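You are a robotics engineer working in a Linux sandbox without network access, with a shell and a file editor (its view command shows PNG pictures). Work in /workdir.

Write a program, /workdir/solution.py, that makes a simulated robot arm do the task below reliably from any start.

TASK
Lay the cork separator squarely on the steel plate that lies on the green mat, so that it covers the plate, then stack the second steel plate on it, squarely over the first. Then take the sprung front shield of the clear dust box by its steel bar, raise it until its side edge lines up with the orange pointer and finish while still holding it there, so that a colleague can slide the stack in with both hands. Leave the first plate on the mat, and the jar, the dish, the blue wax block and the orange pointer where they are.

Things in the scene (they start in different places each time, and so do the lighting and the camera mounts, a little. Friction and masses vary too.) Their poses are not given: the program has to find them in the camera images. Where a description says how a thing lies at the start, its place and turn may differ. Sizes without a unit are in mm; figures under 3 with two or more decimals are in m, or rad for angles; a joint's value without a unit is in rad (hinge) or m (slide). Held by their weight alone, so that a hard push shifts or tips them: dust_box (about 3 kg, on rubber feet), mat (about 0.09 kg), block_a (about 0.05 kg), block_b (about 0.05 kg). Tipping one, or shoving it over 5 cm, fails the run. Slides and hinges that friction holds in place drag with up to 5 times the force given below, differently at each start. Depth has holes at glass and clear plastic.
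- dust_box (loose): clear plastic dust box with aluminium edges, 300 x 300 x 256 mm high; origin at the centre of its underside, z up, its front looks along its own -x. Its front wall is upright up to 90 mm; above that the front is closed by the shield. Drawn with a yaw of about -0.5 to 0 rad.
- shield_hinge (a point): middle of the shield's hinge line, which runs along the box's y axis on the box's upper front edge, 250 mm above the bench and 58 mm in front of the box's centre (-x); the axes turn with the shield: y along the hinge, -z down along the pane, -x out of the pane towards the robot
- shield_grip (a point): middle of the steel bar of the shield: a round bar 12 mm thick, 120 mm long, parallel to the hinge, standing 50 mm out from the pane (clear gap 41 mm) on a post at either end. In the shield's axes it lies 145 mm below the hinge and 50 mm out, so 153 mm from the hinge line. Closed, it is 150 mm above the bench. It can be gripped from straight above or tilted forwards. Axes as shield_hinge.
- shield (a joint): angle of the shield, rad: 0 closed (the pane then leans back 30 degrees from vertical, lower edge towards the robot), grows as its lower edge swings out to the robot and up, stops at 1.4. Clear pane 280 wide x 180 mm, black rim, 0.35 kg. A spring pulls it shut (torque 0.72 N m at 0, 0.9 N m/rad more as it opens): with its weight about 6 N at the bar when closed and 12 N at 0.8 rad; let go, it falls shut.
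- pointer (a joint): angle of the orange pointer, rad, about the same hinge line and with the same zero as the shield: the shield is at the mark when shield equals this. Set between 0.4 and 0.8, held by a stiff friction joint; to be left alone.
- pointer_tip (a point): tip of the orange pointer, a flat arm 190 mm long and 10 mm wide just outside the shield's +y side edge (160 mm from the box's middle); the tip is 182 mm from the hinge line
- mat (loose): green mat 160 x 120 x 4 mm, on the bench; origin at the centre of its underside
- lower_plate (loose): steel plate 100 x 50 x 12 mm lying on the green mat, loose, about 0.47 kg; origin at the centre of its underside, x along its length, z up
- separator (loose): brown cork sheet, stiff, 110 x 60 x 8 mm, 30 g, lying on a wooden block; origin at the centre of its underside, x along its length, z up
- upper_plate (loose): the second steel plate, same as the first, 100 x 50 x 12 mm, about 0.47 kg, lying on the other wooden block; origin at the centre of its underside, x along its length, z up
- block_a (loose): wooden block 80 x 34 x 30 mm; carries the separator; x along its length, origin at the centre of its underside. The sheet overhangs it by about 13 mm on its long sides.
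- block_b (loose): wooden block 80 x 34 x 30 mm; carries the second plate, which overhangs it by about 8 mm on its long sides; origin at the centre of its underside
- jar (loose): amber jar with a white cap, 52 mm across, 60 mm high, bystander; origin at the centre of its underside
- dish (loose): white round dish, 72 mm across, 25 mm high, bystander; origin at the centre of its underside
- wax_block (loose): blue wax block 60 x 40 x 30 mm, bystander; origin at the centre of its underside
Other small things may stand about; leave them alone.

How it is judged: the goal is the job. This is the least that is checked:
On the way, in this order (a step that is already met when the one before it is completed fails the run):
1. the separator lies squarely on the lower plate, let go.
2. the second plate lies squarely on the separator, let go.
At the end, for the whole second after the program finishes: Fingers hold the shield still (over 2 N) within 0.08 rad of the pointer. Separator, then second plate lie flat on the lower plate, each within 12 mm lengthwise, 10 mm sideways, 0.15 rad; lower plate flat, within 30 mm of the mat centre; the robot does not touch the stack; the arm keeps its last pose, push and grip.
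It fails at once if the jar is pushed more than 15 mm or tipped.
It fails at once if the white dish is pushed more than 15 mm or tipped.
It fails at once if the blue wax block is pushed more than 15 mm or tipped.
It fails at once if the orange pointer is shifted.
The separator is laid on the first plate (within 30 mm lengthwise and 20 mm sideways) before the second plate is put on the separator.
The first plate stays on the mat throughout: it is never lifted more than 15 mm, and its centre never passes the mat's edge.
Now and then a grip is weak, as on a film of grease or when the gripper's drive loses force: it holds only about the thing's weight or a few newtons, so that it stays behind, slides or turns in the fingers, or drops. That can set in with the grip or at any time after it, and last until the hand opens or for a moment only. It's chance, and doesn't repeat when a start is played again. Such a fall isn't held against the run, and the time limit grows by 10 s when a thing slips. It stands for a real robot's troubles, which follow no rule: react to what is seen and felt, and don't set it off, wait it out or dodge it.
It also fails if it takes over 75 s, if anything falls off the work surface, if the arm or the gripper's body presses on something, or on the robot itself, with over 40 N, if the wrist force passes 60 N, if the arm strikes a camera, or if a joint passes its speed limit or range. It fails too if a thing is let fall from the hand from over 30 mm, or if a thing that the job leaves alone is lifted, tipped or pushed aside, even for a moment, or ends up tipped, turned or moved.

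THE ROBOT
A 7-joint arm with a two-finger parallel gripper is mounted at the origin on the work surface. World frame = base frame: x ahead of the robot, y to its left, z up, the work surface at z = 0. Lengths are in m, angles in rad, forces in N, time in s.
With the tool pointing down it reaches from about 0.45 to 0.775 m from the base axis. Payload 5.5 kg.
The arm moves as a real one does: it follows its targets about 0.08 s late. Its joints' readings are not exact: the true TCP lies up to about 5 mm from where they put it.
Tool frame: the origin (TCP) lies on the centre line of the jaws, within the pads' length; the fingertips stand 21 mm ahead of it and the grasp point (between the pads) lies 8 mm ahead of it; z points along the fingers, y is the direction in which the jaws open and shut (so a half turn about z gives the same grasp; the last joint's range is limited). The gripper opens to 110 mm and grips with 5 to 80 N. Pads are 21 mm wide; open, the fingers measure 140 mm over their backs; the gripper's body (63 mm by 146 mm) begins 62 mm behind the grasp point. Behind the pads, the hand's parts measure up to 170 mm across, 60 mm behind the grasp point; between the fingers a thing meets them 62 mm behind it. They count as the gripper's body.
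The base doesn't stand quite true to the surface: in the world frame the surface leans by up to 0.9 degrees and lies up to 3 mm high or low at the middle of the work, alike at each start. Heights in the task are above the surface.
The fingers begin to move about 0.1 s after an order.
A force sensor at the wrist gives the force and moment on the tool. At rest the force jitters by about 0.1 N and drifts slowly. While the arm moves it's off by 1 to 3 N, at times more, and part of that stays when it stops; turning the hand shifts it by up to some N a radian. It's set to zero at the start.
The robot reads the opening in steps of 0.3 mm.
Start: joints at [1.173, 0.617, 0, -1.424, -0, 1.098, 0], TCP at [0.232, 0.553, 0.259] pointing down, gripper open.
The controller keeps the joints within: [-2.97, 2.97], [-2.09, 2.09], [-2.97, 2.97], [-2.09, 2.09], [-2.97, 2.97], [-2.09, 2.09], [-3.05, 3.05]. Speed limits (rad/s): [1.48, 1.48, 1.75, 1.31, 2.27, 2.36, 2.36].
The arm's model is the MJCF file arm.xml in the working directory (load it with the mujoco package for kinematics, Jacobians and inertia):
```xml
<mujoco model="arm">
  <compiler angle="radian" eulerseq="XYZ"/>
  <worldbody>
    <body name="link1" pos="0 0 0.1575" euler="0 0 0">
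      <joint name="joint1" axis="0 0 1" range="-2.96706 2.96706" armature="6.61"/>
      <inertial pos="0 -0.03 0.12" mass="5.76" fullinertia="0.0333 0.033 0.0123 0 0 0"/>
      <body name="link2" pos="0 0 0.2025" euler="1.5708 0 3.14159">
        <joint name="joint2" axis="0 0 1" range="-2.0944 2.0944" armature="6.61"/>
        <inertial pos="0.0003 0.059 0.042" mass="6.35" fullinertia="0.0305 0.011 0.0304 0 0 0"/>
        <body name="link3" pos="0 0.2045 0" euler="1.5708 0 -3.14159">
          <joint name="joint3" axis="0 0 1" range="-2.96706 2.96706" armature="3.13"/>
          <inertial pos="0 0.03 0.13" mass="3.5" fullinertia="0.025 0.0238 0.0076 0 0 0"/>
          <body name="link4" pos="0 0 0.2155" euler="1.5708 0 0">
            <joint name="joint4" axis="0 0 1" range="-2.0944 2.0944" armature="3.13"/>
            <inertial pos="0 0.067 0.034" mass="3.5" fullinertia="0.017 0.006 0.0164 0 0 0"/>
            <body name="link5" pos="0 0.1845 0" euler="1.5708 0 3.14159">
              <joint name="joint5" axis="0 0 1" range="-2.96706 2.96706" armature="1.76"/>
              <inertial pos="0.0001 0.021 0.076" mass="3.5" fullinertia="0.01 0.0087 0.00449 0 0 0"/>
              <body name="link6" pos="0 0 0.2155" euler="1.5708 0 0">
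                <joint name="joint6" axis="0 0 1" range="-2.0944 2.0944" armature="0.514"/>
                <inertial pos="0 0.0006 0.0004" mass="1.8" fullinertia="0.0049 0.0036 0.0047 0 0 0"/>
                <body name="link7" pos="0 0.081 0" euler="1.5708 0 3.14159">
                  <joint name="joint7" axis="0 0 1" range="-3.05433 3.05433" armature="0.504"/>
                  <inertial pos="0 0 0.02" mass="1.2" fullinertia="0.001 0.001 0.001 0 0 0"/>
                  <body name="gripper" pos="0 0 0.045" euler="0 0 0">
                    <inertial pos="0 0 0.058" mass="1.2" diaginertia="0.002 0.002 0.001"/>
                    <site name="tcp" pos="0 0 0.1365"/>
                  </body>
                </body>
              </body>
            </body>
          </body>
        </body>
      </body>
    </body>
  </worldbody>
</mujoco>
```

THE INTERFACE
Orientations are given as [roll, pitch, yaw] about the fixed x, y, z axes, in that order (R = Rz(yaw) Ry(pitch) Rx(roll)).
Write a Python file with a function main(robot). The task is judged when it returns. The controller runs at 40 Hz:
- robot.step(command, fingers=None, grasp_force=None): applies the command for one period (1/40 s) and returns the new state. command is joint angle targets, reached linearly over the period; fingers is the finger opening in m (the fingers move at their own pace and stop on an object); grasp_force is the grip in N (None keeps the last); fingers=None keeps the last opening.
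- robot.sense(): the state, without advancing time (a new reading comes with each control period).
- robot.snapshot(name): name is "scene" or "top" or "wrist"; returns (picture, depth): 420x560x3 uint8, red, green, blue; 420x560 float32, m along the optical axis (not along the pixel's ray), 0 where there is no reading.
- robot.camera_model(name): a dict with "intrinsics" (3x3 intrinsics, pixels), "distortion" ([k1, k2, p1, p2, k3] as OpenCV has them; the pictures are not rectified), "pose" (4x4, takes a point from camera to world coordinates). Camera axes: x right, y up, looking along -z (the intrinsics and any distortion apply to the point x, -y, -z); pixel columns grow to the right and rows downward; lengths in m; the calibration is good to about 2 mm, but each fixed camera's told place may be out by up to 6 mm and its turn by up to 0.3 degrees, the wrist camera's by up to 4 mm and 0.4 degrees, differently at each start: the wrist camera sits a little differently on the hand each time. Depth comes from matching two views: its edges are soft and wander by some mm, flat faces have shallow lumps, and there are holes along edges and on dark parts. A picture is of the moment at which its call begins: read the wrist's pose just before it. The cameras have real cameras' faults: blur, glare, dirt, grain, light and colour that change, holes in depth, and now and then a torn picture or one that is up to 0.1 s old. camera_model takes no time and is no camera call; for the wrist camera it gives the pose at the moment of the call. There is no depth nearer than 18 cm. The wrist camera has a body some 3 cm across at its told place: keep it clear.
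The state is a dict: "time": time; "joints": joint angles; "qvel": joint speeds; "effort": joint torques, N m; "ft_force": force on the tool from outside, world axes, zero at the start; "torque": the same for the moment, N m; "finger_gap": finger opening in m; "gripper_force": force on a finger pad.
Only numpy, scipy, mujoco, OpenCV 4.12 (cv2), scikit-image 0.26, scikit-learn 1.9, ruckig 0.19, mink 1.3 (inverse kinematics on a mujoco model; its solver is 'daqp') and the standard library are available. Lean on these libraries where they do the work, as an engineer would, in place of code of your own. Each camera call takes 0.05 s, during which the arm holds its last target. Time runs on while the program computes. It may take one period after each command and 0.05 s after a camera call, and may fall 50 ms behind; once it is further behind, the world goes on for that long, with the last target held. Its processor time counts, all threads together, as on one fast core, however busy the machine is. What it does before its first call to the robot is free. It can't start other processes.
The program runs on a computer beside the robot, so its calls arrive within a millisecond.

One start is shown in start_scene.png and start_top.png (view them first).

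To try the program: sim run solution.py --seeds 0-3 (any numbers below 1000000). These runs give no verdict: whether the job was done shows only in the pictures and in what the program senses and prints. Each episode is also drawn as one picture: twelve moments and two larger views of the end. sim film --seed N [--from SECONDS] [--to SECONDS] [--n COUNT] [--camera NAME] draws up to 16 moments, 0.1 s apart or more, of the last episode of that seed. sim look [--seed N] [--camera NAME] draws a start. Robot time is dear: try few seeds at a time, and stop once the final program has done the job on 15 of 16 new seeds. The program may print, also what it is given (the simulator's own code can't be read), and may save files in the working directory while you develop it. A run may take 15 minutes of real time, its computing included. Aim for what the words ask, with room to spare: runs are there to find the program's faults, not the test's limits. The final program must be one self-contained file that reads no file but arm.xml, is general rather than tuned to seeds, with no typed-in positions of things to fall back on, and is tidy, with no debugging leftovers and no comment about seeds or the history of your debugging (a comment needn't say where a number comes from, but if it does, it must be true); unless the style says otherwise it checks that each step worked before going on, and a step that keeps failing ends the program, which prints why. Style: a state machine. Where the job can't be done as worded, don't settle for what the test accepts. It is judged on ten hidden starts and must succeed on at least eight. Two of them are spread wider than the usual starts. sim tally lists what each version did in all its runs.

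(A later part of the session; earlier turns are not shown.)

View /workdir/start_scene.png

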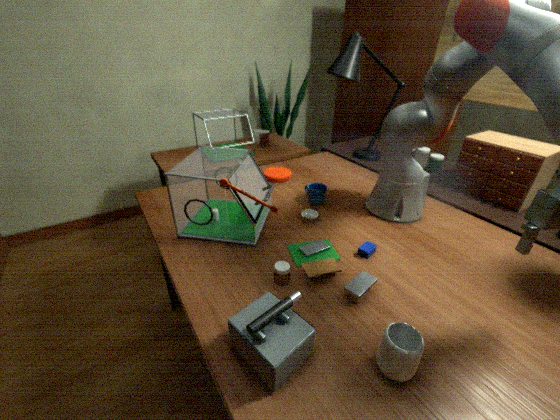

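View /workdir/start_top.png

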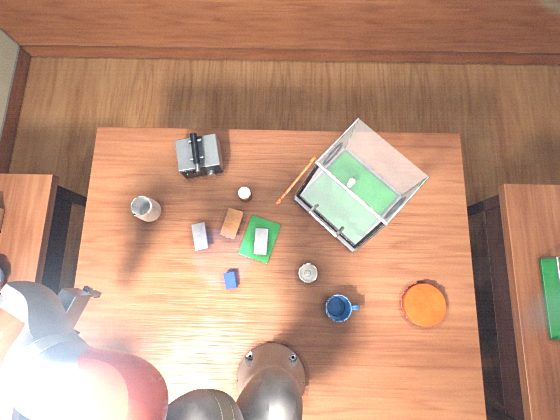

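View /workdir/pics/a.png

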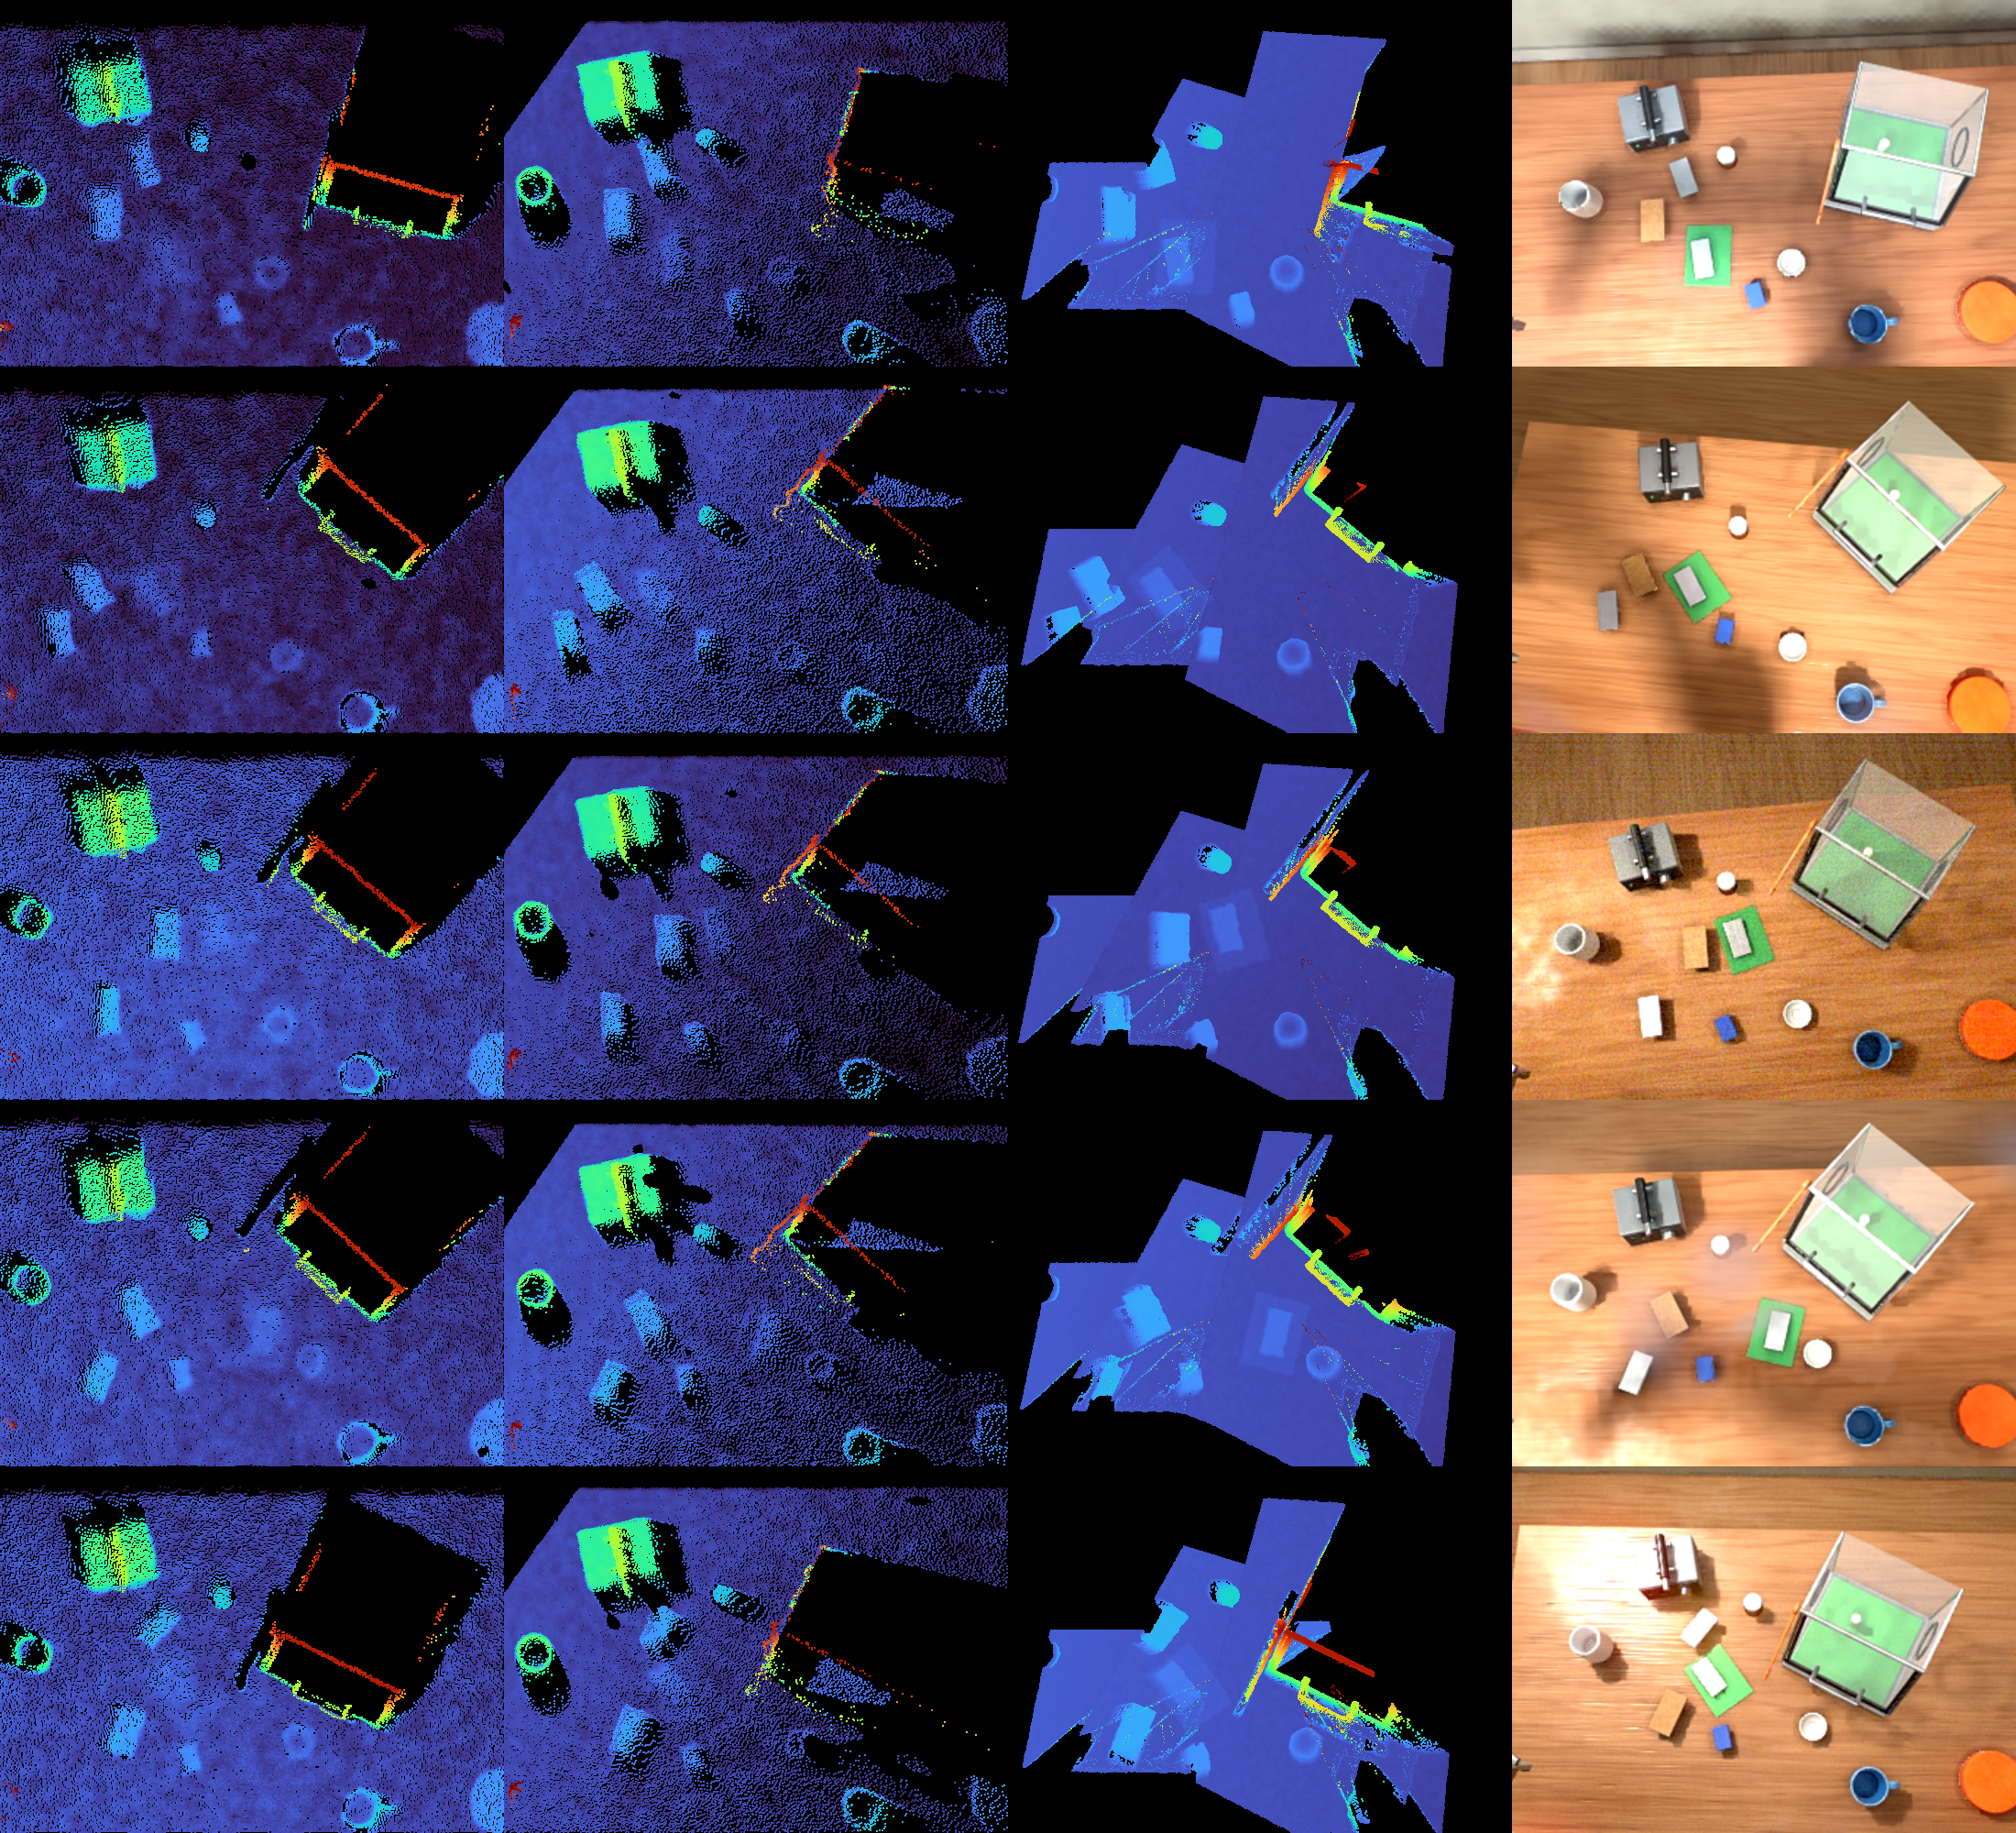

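```bash
cd /workdir; cat > dev/p_head.py <<'E'
"""Stack a cork separator and a steel plate on the plate on the mat, then hold
the dust box's shield open at the orange pointer.

The top camera gives a rough layout and a map of obstacles; the wrist camera
measures each thing from close by; the wrist force sensor finds contacts and
slips.  All poses are 4x4 matrices in the bench frame: the base frame, levelled
so that the work surface is z = 0.  The state machine is the class Job.
"""
from collections import Counter
from dataclasses import dataclass, replace

import cv2
import mink
import mujoco
import numpy as np
import ruckig
from scipy import ndimage
from scipy.interpolate import CubicSpline
from scipy.optimize import least_squares
from scipy.spatial import cKDTree
from scipy.spatial.transform import Rotation

# Robot
DT = 1 / 40
JOINT_RANGE = np.array([2.97, 2.09, 2.97, 2.09, 2.97, 2.09, 3.05])
JOINT_SPEED = np.array([1.48, 1.48, 1.75, 1.31, 2.27, 2.36, 2.36])
OPEN = 0.110
TIP = 0.021                     # fingertips ahead of the TCP
FINGER = 0.015                  # thickness of a finger
NEAREST_DEPTH = 0.18

# Dust box.  Its frame has the origin on the middle of the hinge line.
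HINGE_HEIGHT = 0.250
PANE_LEAN = np.radians(30)
BAR_DOWN, BAR_OUT, BAR_RADIUS, BAR_LENGTH = 0.145, 0.050, 0.006, 0.120
POINTER_Y, POINTER_LENGTH, POINTER_WIDTH = 0.160, 0.190, 0.010
POINTER_RANGE = (0.4, 0.8)

MAT_SIZE = (0.160, 0.120, 0.004)
BLOCK_HEIGHT = 0.030


@dataclass(frozen=True)
class Part:
    name: str
    length: float
    width: float
    thickness: float
    grip: float


SEPARATOR = Part("separator", 0.110, 0.060, 0.008, grip=25.0)
PLATE = Part("second plate", 0.100, 0.050, 0.012, grip=60.0)


class Failure(Exception):
    """The job cannot go on."""


class Setback(Exception):
    """A step did not work; the job goes on from the state `resume`."""

    def __init__(self, reason, resume):
        super().__init__(reason)
        self.resume = resume


# ---------------------------------------------------------------- geometry

def frame(position=(0, 0, 0), rotation=None):
    pose = np.eye(4)
    pose[:3, 3] = position
    if rotation is not None:
        pose[:3, :3] = rotation
    return pose


def turn(axis, angle):
    return frame(rotation=Rotation.from_euler(axis, angle).as_matrix())


def apply(pose, points):
    return points @ pose[:3, :3].T + pose[:3, 3]


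def unapply(pose, points):
    return (points - pose[:3, 3]) @ pose[:3, :3]


def unit(vector):
    return vector / np.linalg.norm(vector)


def wrap(angle, period=2 * np.pi):
    return (angle + period / 2) % period - period / 2


def yaw_of(pose):
    return np.arctan2(pose[1, 0], pose[0, 0])


def frame_on_plane(origin, normal):
    y_axis = unit(np.cross(normal, [1.0, 0, 0]))
    return frame(origin, np.column_stack([np.cross(y_axis, normal), y_axis, normal]))


def fit_plane(points, bands):
    """Frame on the plane z(x, y), refitted to the points within each band in turn."""
    design = np.column_stack([points[:, :2], np.ones(len(points))])
    plane = np.array([0, 0, np.median(points[:, 2])])
    for band in bands:
        near = np.abs(design @ plane - points[:, 2]) < band
        plane = np.linalg.lstsq(design[near], points[near, 2], rcond=None)[0]
    return frame_on_plane((0, 0, plane[2]), unit(np.array([-plane[0], -plane[1], 1])))


def rectangle_distance(xy, half_size):
    """Signed distance of points from a centred rectangle, negative inside."""
    over = np.abs(xy) - half_size
    return np.linalg.norm(np.maximum(over, 0), axis=-1) + np.minimum(over.max(axis=-1), 0)


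def shield_frame(angle):
    """The shield's axes in the box frame."""
    return turn("y", PANE_LEAN + angle)


def segment(start, end, spacing=0.008):
    return np.linspace(start, end, int(np.linalg.norm(np.subtract(end, start)) / spacing) + 2)


def shield_outline(angle):
    """Points on the hinge rail, the rim and the bar, in the box frame."""
    corners = [(0, 0.14, 0), (0, -0.14, 0), (0, -0.14, -0.18), (0, 0.14, -0.18)]
    lines = [segment(a, b) for a, b in zip(corners, np.roll(corners, -1, axis=0))]
    lines.append(segment((-BAR_OUT, -BAR_LENGTH / 2, -BAR_DOWN), (-BAR_OUT, BAR_LENGTH / 2, -BAR_DOWN)))
    return apply(shield_frame(angle), np.vstack(lines))


def box_hull():
    """Points on the box's upper edges and wherever the pointer may be, in the box frame."""
    top = [(0, 0.15, 0.006), (0.208, 0.15, 0.006), (0.208, -0.15, 0.006), (0, -0.15, 0.006)]
    lines = [segment(a, b) for a, b in zip(top, np.roll(top, -1, axis=0))]
    pointer = segment((0, POINTER_Y + 0.005, 0), (0, POINTER_Y + 0.005, -POINTER_LENGTH))
    lines += [apply(shield_frame(angle), pointer) for angle in np.linspace(*POINTER_RANGE, 3)]
    return np.vstack(lines + [shield_outline(0)])


# -------------------------------------------------------------- perception

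@dataclass
class View:
    """Pictures of one camera at rest, merged, with a point for each pixel (NaN in holes)."""
    picture: np.ndarray
    depth: np.ndarray
    rays: np.ndarray
    camera: np.ndarray

    def __post_init__(self):
        self.valid = self.depth > 0
        self.points = apply(self.camera.astype(np.float32),
                            self.rays * np.where(self.valid, self.depth, np.nan)[..., None])

    def smooth_pixels(self, limit):
        """Pixels clear of jumps in depth, where false points hang between two surfaces."""
        kernel = np.ones((3, 3), np.uint8)
        far = cv2.dilate(self.depth, kernel)
        near = cv2.erode(np.where(self.valid, self.depth, np.float32(9)), kernel)
        return self.valid & (far - near < limit)


def pixel_rays(model, shape):
    rows, cols = np.indices(shape, dtype=np.float32)
    pixels = np.stack([cols, rows], axis=-1).reshape(-1, 1, 2)
    xy = cv2.undistortPoints(pixels, model["intrinsics"], model["distortion"]).reshape(*shape, 2)
    return np.dstack([xy[..., 0], -xy[..., 1], -np.ones(shape, np.float32)])


def merge_depths(depths):
    """Median of each pixel's readings; 0 where there is none."""
    ordered = np.sort(depths, axis=0)
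    middle = len(depths) - 1 - np.count_nonzero(ordered, axis=0) // 2
    return np.take_along_axis(ordered, middle[None], axis=0)[0]


def masked_blur(image, mask, sigma):
    weight = cv2.GaussianBlur(mask.astype(np.float32), (0, 0), sigma)
    total = cv2.GaussianBlur(np.where(mask, image, 0).astype(np.float32), (0, 0), sigma)
    return total / np.maximum(weight, 1e-6)


def find_bench(view):
    points = view.points[::3, ::3].reshape(-1, 3)
    points = points[(np.abs(points[:, 2]) < 0.025) & (np.hypot(points[:, 0], points[:, 1]) < 0.9)]
    if len(points) < 500:
        return None
    return fit_plane(points, bands=(0.02, 0.01, 0.006, 0.004))


class Plan:
    """A top-camera view resampled, as seen from straight above, on a level plane."""
    CELL = 0.003
    CORNER = np.array([0.15, -0.75])
    SHAPE = (260, 500)

    def __init__(self, view, model, height):
        cells = np.indices(self.SHAPE).transpose(1, 2, 0)
        points = np.dstack([self.position(cells), np.full(self.SHAPE, height)])
        seen = unapply(view.camera, points.reshape(-1, 3)) * [1, -1, -1]
        pixels = (seen / seen[:, 2:]) @ model["intrinsics"].T
        pixels = pixels[:, :2].reshape(*self.SHAPE, 2).astype(np.float32)
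        self.colour = cv2.remap(view.picture, pixels, None, cv2.INTER_LINEAR).astype(np.float32)
        self.height = cv2.remap(np.ascontiguousarray(view.points[..., 2]), pixels, None,
                                cv2.INTER_NEAREST, borderValue=np.nan)

    def position(self, cell):
        return self.CORNER + self.CELL * np.asarray(cell)

    def rectangles(self, evidence, size, count):
        """The best places (score, pose) for a rectangle full of evidence, with none around it."""
        reach = int(np.hypot(*size) / 2 / self.CELL) + 6
        offsets = self.CELL * np.mgrid[-reach:reach + 1, -reach:reach + 1].transpose(1, 2, 0)
        yaws = np.linspace(-np.pi / 2, np.pi / 2, 18, endpoint=False)
        scores = []
        for yaw in yaws:
            distance = rectangle_distance(offsets @ turn("z", yaw)[:2, :2], np.array(size) / 2)
            inside, around = distance < -0.002, (distance > 0.003) & (distance < 0.015)
            kernel = inside / inside.sum() - around / around.sum()
            scores.append(cv2.filter2D(evidence.astype(np.float32), -1, kernel.astype(np.float32)))
        best, best_yaw = np.max(scores, axis=0), yaws[np.argmax(scores, axis=0)]
        found = []
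        for _ in range(count):
            cell = np.unravel_index(best.argmax(), best.shape)
            found.append((float(best[cell]), frame([*self.position(cell), 0]) @ turn("z", best_yaw[cell])))
            cv2.circle(best, (int(cell[1]), int(cell[0])), int(size[1] / self.CELL), -1, -1)
        return found

    def brownness(self, pose):
        row, col = np.round((pose[:2, 3] - self.CORNER) / self.CELL).astype(int)
        red, _, blue = self.colour[max(row - 5, 0):row + 6, max(col - 5, 0):col + 6].mean(axis=(0, 1))
        return (red - blue) / (red + blue + 1)


def find_mat(view, model):
    """Likely poses of the green mat, best first."""
    plan = Plan(view, model, MAT_SIZE[2])
    red, green, blue = cv2.GaussianBlur(plan.colour, (0, 0), 1).transpose(2, 0, 1)
    evidence = (green > 1.06 * red) & (green > 1.06 * blue) & (np.abs(plan.height) < 0.025)
    return [pose for score, pose in plan.rectangles(evidence, MAT_SIZE[:2], 2) if score > 0.2]


def find_raised_parts(view, model):
    """Likely poses of each of the two parts that lie on blocks, best first."""
    level = BLOCK_HEIGHT + (SEPARATOR.thickness + PLATE.thickness) / 2
    plan = Plan(view, model, level)
    evidence = np.where(np.isnan(plan.height), 0.3, np.abs(plan.height - level) < 0.015)
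    found = [(score, plan.brownness(pose), frame((0, 0, level)) @ pose)
             for score, pose in plan.rectangles(evidence, (0.100, 0.050), 4) if score > 0.35]
    return {part: [pose for _, _, pose in sorted(found, key=lambda f: -f[0] - sign * f[1])]
            for part, sign in ((SEPARATOR, 0.7), (PLATE, -0.7))}


def find_box(points):
    """Rough pose of the box, from the straight rail along its hinge and the shield below it."""
    points = points[(points[:, 2] > 0.07) & (points[:, 2] < 0.29)]
    rail = points[np.abs(points[:, 2] - HINGE_HEIGHT) < 0.02, :2]
    if len(rail) < 30:
        return None
    tree, outline = cKDTree(points), shield_outline(0)

    def pose_of(values):
        return frame((values[0], values[1], HINGE_HEIGHT)) @ turn("z", values[2])

    def gaps(values):
        return np.minimum(tree.query(apply(pose_of(values), outline), distance_upper_bound=0.03)[0], 0.03)

    guesses = []
    for first, second in np.random.default_rng(0).choice(rail, (150, 2)):
        if not 0.1 < np.linalg.norm(second - first) < 0.32:
            continue
        along = unit(second - first)
        across = np.array([along[1], -along[0]])
        across *= np.sign(across @ first)
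        spread = (rail - first) @ along
        spread = spread[(np.abs((rail - first) @ across) < 0.008) & (np.abs(spread) < 0.32)]
        middle = first + along * np.percentile(spread, [2, 98]).mean()
        guesses.append([*middle, np.arctan2(across[1], across[0])])
    if not guesses:
        return None
    fit = least_squares(gaps, min(guesses, key=lambda guess: gaps(guess).mean()),
                        loss="soft_l1", f_scale=0.005, x_scale=[1, 1, 6], max_nfev=20)
    return pose_of(fit.x) if np.mean(fit.fun < 0.012) > 0.55 else None


@dataclass
class Face:
    """A flat rectangular top face: its middle, with x along its length and z its normal."""
    pose: np.ndarray
    size: np.ndarray
    height: float               # above the bench as seen in the same view

    def is_like(self, part):
        return np.all(np.abs(self.size - (part.length, part.width)) < 0.0049)


def fit_rectangle(xy):
    """Middle, yaw and size of the rectangle through an outline; None if it is no rectangle."""
    centre, size, degrees = cv2.minAreaRect((1000 * xy).astype(np.float32))
    yaw = np.radians(degrees) + (np.pi / 2 if size[0] < size[1] else 0)
    if not (80 < max(size) < 130 and 35 < min(size) < 80):
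        return None

    def misses(v):
        cos, sin = np.cos(v[2]), np.sin(v[2])
        return rectangle_distance((1000 * xy - v[:2]) @ [[cos, -sin], [sin, cos]], v[3:] / 2)

    fit = least_squares(misses, [*centre, yaw, max(size) - 2, min(size) - 2],
                        loss="cauchy", x_scale=[1, 1, 0.02, 1, 1], max_nfev=20)
    if np.mean(np.abs(fit.fun) < 2.5) < 0.6:
        return None
    return fit.x[:2] / 1000, fit.x[2], fit.x[3:] / 1000


def find_faces(view):
    """The rectangular faces of about a plate's size in a wrist view, level or leaning."""
    bench = find_bench(view)
    if bench is None:
        return []
    heights = unapply(bench, view.points)[..., 2]
    inverse = 1 / np.maximum(view.depth, 0.1)
    bend = np.abs(masked_blur(inverse, view.valid, 1.5) - masked_blur(inverse, view.valid, 4))
    flat = (bend * view.depth ** 2 < 0.0005) & (heights > 0.003)
    flat = cv2.morphologyEx(cv2.medianBlur(flat.astype(np.uint8), 5), cv2.MORPH_OPEN, np.ones((7, 7), np.uint8))
    count, labels, stats, _ = cv2.connectedComponentsWithStats(flat)
    faces = []
    for label in range(1, count):
        if stats[label, cv2.CC_STAT_AREA] < 800:
            continue
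        core = labels == label
        points = view.points[core & view.valid][::3].astype(float)
        normal = np.linalg.eigh(np.cov(points.T))[1][:, 0]
        if abs(normal[2]) < 0.5:
            continue
        plane = frame_on_plane(points.mean(axis=0), normal * np.sign(normal[2]))
        near = cv2.dilate(core.astype(np.uint8), np.ones((41, 41), np.uint8)) > 0
        region = near & (np.abs((view.points - plane[:3, 3]) @ plane[:3, 2]) < 0.0025)
        region = cv2.morphologyEx(cv2.medianBlur(region.astype(np.uint8), 3), cv2.MORPH_OPEN,
                                  np.ones((5, 5), np.uint8))
        contours = cv2.findContours(region, cv2.RETR_EXTERNAL, cv2.CHAIN_APPROX_NONE)[0]
        if not contours:
            continue
        cols, rows = max(contours, key=cv2.contourArea)[::2, 0].T
        camera = np.linalg.inv(plane) @ view.camera
        rays = view.rays[rows, cols] @ camera[:3, :3].T
        rectangle = fit_rectangle(camera[:2, 3] - rays[:, :2] * camera[2, 3] / rays[:, 2:])
        if rectangle is not None:
            middle, yaw, size = rectangle
            pose = plane @ frame((*middle, 0)) @ turn("z", yaw)
            faces.append(Face(pose, size, unapply(bench, pose[:3, 3])[2]))
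    return faces


def refine_box(points, box):
    """Pose of the box from a close view of the closed shield's bar; None if that is not seen."""
    bar = apply(shield_frame(0), np.array([-BAR_OUT, 0, -BAR_DOWN]))
    local = unapply(box, points) - bar
    local = local[(np.abs(local[:, 0]) < 0.03) & (np.abs(local[:, 1]) < 0.09) & (np.abs(local[:, 2]) < 0.02)]
    middle = local[np.abs(local[:, 1]) < 0.035]
    if len(middle) < 100:
        return None

    def misses(v, cloud):
        return np.hypot(cloud[:, 0] - v[0] + v[2] * cloud[:, 1], cloud[:, 2] - v[1]) - BAR_RADIUS

    values = np.array([np.median(middle[:, 0]), np.median(middle[:, 2]) - 0.005, 0])
    on_bar = local[misses(values, local) < 0.004]
    if len(on_bar) < 100:
        return None
    ends = np.percentile(on_bar[:, 1], [0.5, 99.5])
    if abs(ends[1] - ends[0] - BAR_LENGTH) > 0.02:
        return None
    shaft = on_bar[np.abs(on_bar[:, 1] - ends.mean()) < 0.045]
    slope, x = np.polyfit(shaft[:, 1], shaft[:, 0], 1)
    crown = shaft[np.abs(shaft[:, 0] - x - slope * shaft[:, 1]) < 0.003]
    centre = bar + (x + slope * ends.mean(), ends.mean(), np.median(crown[:, 2]) - 0.95 * BAR_RADIUS)
    return box @ frame(centre) @ turn("z", -np.arctan(slope)) @ frame(-bar)


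def measure_pointer(points, box):
    """The pointer's angle, from points on its upper edge; None if too few are seen."""
    local = unapply(box, points)
    radius = np.hypot(local[:, 0], local[:, 2])
    angle = (np.arctan2(-local[:, 0], -local[:, 2]) - PANE_LEAN
             - np.arcsin(POINTER_WIDTH / 2 / np.maximum(radius, 0.01)))
    chosen = ((np.abs(local[:, 1] - POINTER_Y) < 0.010) & (radius > 0.08) & (radius < 0.16)
              & (angle > POINTER_RANGE[0] - 0.12) & (angle < POINTER_RANGE[1] + 0.12))
    if chosen.sum() < 60:
        return None
    middle = np.median(angle[chosen])
    return float(middle) if np.mean(np.abs(angle[chosen] - middle) < 0.03) > 0.6 else None
E
cat > dev/t1.py <<'E'
import sys,pickle,glob,time; sys.path.insert(0,'dev')
from p_head import *
cv2.setNumThreads(1)
np.set_printoptions(precision=4,suppress=True)
def desc(p): return np.array([*p[:3,3],yaw_of(p)])
for f in sorted(glob.glob('data/c1_*')):
    o=pickle.load(open(f,'rb'));print(f)
    t=time.process_time()
    mod=o['top0'][0]; d=merge_depths([o[f'top{i}'][1][1] for i in range(3)])
    v=View(o['top0'][1][0],d,pixel_rays(mod,d.shape),mod['pose']); B=find_bench(v); v=replace(v,camera=np.linalg.inv(B)@v.camera)
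    print('bench',B[:3,2],B[2,3])
    print('mat',[desc(p) for p in find_mat(v,mod)])
    for k,x in find_raised_parts(v,mod).items(): print(k.name,[desc(p) for p in x])
    pts=v.points[v.valid]; pts=pts[(pts[:,0]>.35)]
    box=find_box(pts); print('box',desc(box), 'time',time.process_time()-t)
    pl=Plan(v,mod,.04); print([round(s,2) for s,_ in pl.rectangles(np.where(np.isnan(pl.height), 0.3, np.abs(pl.height - .04) < 0.015),(.1,.05),5)])
    for k in('w0','w1','w2','w3'):
        mod,(im,d),s=o[k]; v=View(im,d,pixel_rays(mod,d.shape),np.linalg.inv(B)@mod['pose'])
        t=time.process_time()
        for fc in find_faces(v): print('  ',k,desc(fc.pose),fc.size,round(fc.height,4),fc.pose[:2,2])
        if k>'w1':
            pts=v.points[v.smooth_pixels(.008)]
            b=refine_box(pts,box); print('  ',k,'box',b is not None and desc(b),measure_pointer(pts,box if b is None else b),time.process_time()-t)
E
OMP_NUM_THREADS=1 python dev/t1.py
```

```text
data/c1_31569.pkl
bench [ 0.0038 -0.0137  0.9999] -0.011389077838137487
mat [array([0.435, 0.174, 0.   , 0.   ])]
separator [array([0.531, 0.318, 0.04 , 0.   ]), array([ 0.291 , -0.579 ,  0.04  ,  0.3491]), array([ 0.282 , -0.495 ,  0.04  , -0.1745]), array([0.642 , 0.234 , 0.04  , 0.3491])]
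second plate [array([0.642 , 0.234 , 0.04  , 0.3491]), array([0.531, 0.318, 0.04 , 0.   ]), array([ 0.282 , -0.495 ,  0.04  , -0.1745]), array([ 0.291 , -0.579 ,  0.04  ,  0.3491])]
box [ 0.605  -0.3024  0.25   -0.2809] time 0.351754515
[0.92, 0.81, 0.51, 0.5, 0.48]
   w0 [0.5373 0.3074 0.0536 0.0444] [0.1052 0.0562] 0.0379 [-0.006  -0.0013]
   w0 [0.435  0.1824 0.0308 0.1358] [0.0961 0.0461] 0.0155 [-0.0031 -0.0011]
   w0 [ 0.4102  0.2145  0.0189 -0.0484] [0.0869 0.0279] 0.0036 [-0.0101 -0.0044]
   w2 [0.6375 0.2181 0.0597 0.2956] [0.0746 0.0464] 0.042 [-0.0161  0.0143]
   w2 box False 0.6258555904547565 0.029089670999999928
   w3 box False 0.635590629196561 0.02053149799999998
data/c1_31675.pkl
bench [ 0.0037 -0.0086  1.    ] -0.009710168625183003
mat [array([0.507 , 0.201 , 0.    , 0.6981])]
separator [array([0.519 , 0.351 , 0.04  , 0.5236]), array([ 0.303 , -0.549 ,  0.04  ,  1.3963]), array([ 0.246 , -0.504 ,  0.04  ,  0.1745]), array([0.42  , 0.417 , 0.04  , 0.1745])]
second plate [array([0.42  , 0.417 , 0.04  , 0.1745]), array([0.519 , 0.351 , 0.04  , 0.5236]), array([ 0.246 , -0.504 ,  0.04  ,  0.1745]), array([ 0.303 , -0.549 ,  0.04  ,  1.3963])]
box [ 0.6993 -0.2665  0.25   -0.7186] time 0.32713771599999997
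[0.95, 0.94, 0.5, 0.5, 0.49]
   w0 [0.5256 0.3491 0.05   0.5214] [0.1062 0.0565] 0.0378 [-0.0044 -0.0056]
   w0 [0.5135 0.2178 0.027  0.6113] [0.0962 0.0471] 0.0155 [-0.0073 -0.001 ]
   w1 [0.5128 0.2146 0.0276 0.6122] [0.0966 0.0477] 0.0152 [-0.0123  0.007 ]
   w2 box [ 0.7089 -0.2674  0.2617 -0.7075] 0.6491834407695868 0.021967368000000098
   w3 box [ 0.7062 -0.2621  0.2613 -0.6991] 0.6371655406032569 0.021203128000000016
data/c1_32713.pkl
bench [-0.0011 -0.0087  1.    ] 0.0045151550668033925
mat [array([0.573 , 0.063 , 0.    , 0.1745])]
separator [array([0.561, 0.186, 0.04 , 0.   ]), array([ 0.24  , -0.57  ,  0.04  , -1.0472]), array([ 0.291 , -0.501 ,  0.04  , -0.1745]), array([0.393, 0.312, 0.04 , 0.   ])]
second plate [array([0.393, 0.312, 0.04 , 0.   ]), array([0.561, 0.186, 0.04 , 0.   ]), array([ 0.291 , -0.501 ,  0.04  , -0.1745]), array([ 0.24  , -0.57  ,  0.04  , -1.0472])]
box [ 0.6713 -0.2487  0.25   -0.7185] time 0.3224350239999998
[0.95, 0.94, 0.51, 0.51, 0.48]
   w0 [0.573  0.0769 0.0109 0.2113] [0.0968 0.0484] 0.0148 [-0.0004 -0.0066]
   w0 [0.555  0.187  0.0333 3.1359] [0.1068 0.0568] 0.0375 [-0.0008 -0.0054]
   w0 [ 0.3975  0.311   0.0372 -3.1066] [0.0829 0.0463] 0.0426 [-0.0025 -0.0113]
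   w1 [ 0.6337  0.0537 -0.0007  1.8159] [0.0755 0.0348] 0.0035 [-0.003  -0.0007]
   w1 [0.5727 0.0754 0.0109 0.2213] [0.0971 0.0466] 0.0154 [-0.0079  0.0029]
   w1 [0.5556 0.185  0.0331 3.1403] [0.1053 0.0574] 0.0378 [-0.0038  0.0058]
   w2 [0.5735 0.0743 0.01   0.2193] [0.094  0.0467] 0.016 [-0.0028  0.0005]
   w2 [ 0.5546  0.1846  0.0318 -0.0184] [0.1031 0.0557] 0.0381 [-0.0105  0.0072]
   w2 box [ 0.667  -0.2548  0.2453 -0.7099] 0.6447574521182712 0.033386793000000026
   w3 [0.5763 0.0723 0.0099 0.1886] [0.0941 0.0452] 0.0155 [-0.0088  0.0134]
   w3 box [ 0.6717 -0.2529  0.2448 -0.6819] 0.6308044382896963 0.02962577100000008
data/c1_33314.pkl
bench [ 0.0023 -0.0101  0.9999] 0.0014362051564655806
mat [array([ 0.492 , -0.027 ,  0.    , -0.3491])]
separator [array([ 0.312 , -0.564 ,  0.04  ,  1.2217]), array([0.54  , 0.246 , 0.04  , 0.5236]), array([ 0.231 , -0.561 ,  0.04  , -1.3963]), array([ 0.396 ,  0.327 ,  0.04  , -0.3491])]
second plate [array([ 0.396 ,  0.327 ,  0.04  , -0.3491]), array([0.54  , 0.246 , 0.04  , 0.5236]), array([ 0.312 , -0.564 ,  0.04  ,  1.2217]), array([ 0.231 , -0.561 ,  0.04  , -1.3963])]
box [ 0.6839 -0.2171  0.25   -0.75  ] time 0.3223984839999998
[0.96, 0.88, 0.53, 0.5, 0.48]
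   w0 [0.5376 0.2474 0.041  0.4819] [0.1054 0.056 ] 0.0381 [-0.0051 -0.0083]
   w0 [0.3976 0.3226 0.045  2.7611] [0.0917 0.0442] 0.0419 [-0.0048 -0.0029]
   w1 [0.5356 0.2431 0.0423 0.4752] [0.1021 0.057 ] 0.038 [-0.0075 -0.0072]
   w1 [ 0.4936 -0.0297  0.0182  2.9127] [0.0979 0.0473] 0.0154 [-0.0051 -0.0089]
   w1 [ 0.4575 -0.0674  0.006   2.9019] [0.1105 0.0268] 0.0035 [-0.0109 -0.0264]
   w2 [ 0.5301 -0.0124  0.0083  2.8773] [0.091 0.07 ] 0.0044 [0.0069 0.0127]
   w2 [ 0.4935 -0.0302  0.0193  2.8926] [0.096  0.0453] 0.0159 [-0.011   0.0052]
   w2 [0.5369 0.2441 0.043  0.4809] [0.1026 0.0558] 0.0378 [-0.0054  0.001 ]
   w2 box [ 0.6828 -0.2195  0.2535 -0.7285] 0.7317481368075864 0.040750045000000235
   w3 [ 0.4948 -0.033   0.0194  2.922 ] [0.0941 0.0453] 0.0157 [0.0013 0.0076]
   w3 box [ 0.6818 -0.2221  0.2536 -0.7556] 0.7304897759197626 0.028896900999999975
data/c1_34016.pkl
bench [ 0.0029 -0.0056  1.    ] 0.003866694515043359
mat [array([0.513 , 0.153 , 0.    , 0.6981])]
separator [array([ 0.423 ,  0.276 ,  0.04  , -0.3491]), array([ 0.267 , -0.498 ,  0.04  , -0.1745]), array([ 0.3   , -0.582 ,  0.04  ,  0.5236]), array([ 0.651 ,  0.204 ,  0.04  , -0.6981])]
second plate [array([ 0.651 ,  0.204 ,  0.04  , -0.6981]), array([ 0.423 ,  0.276 ,  0.04  , -0.3491]), array([ 0.3   , -0.582 ,  0.04  ,  0.5236]), array([ 0.267 , -0.498 ,  0.04  , -0.1745])]
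box [ 0.5743 -0.1866  0.25   -0.477 ] time 0.329167816
[0.94, 0.85, 0.49, 0.48, 0.47]
   w0 [0.5255 0.1831 0.0185 0.6778] [0.0957 0.047 ] 0.0154 [-0.001 -0.01 ]
   w0 [0.5098 0.216  0.0069 0.6405] [0.1042 0.0195] 0.0035 [-0.0207  0.007 ]
   w0 [0.4277 0.279  0.0411 2.7647] [0.1062 0.0552] 0.0376 [-0.0037 -0.0111]
   w1 [0.5259 0.1794 0.0195 0.6715] [0.0961 0.0476] 0.015 [-0.0108 -0.0032]
   w1 [0.4322 0.2605 0.0417 2.9284] [0.0916 0.0357] 0.0366 [-0.0096 -0.0168]
   w2 [0.65   0.2055 0.0478 2.523 ] [0.0937 0.0446] 0.0418 [0.0054 0.0107]
   w2 [0.5588 0.1432 0.0088 0.6831] [0.1081 0.0519] 0.0038 [-0.0079 -0.0116]
   w2 [0.5193 0.1133 0.008  0.6381] [0.109  0.0511] 0.0036 [-0.0113 -0.0012]
   w2 [0.5286 0.1808 0.0204 0.6659] [0.0848 0.0466] 0.0153 [-0.0105 -0.0217]
   w2 box [ 0.5801 -0.1858  0.2513 -0.4494] 0.4539032169688517 0.04841549899999986
   w3 box [ 0.5775 -0.1867  0.2518 -0.4652] 0.4500558255132173 0.030556791000000416
```

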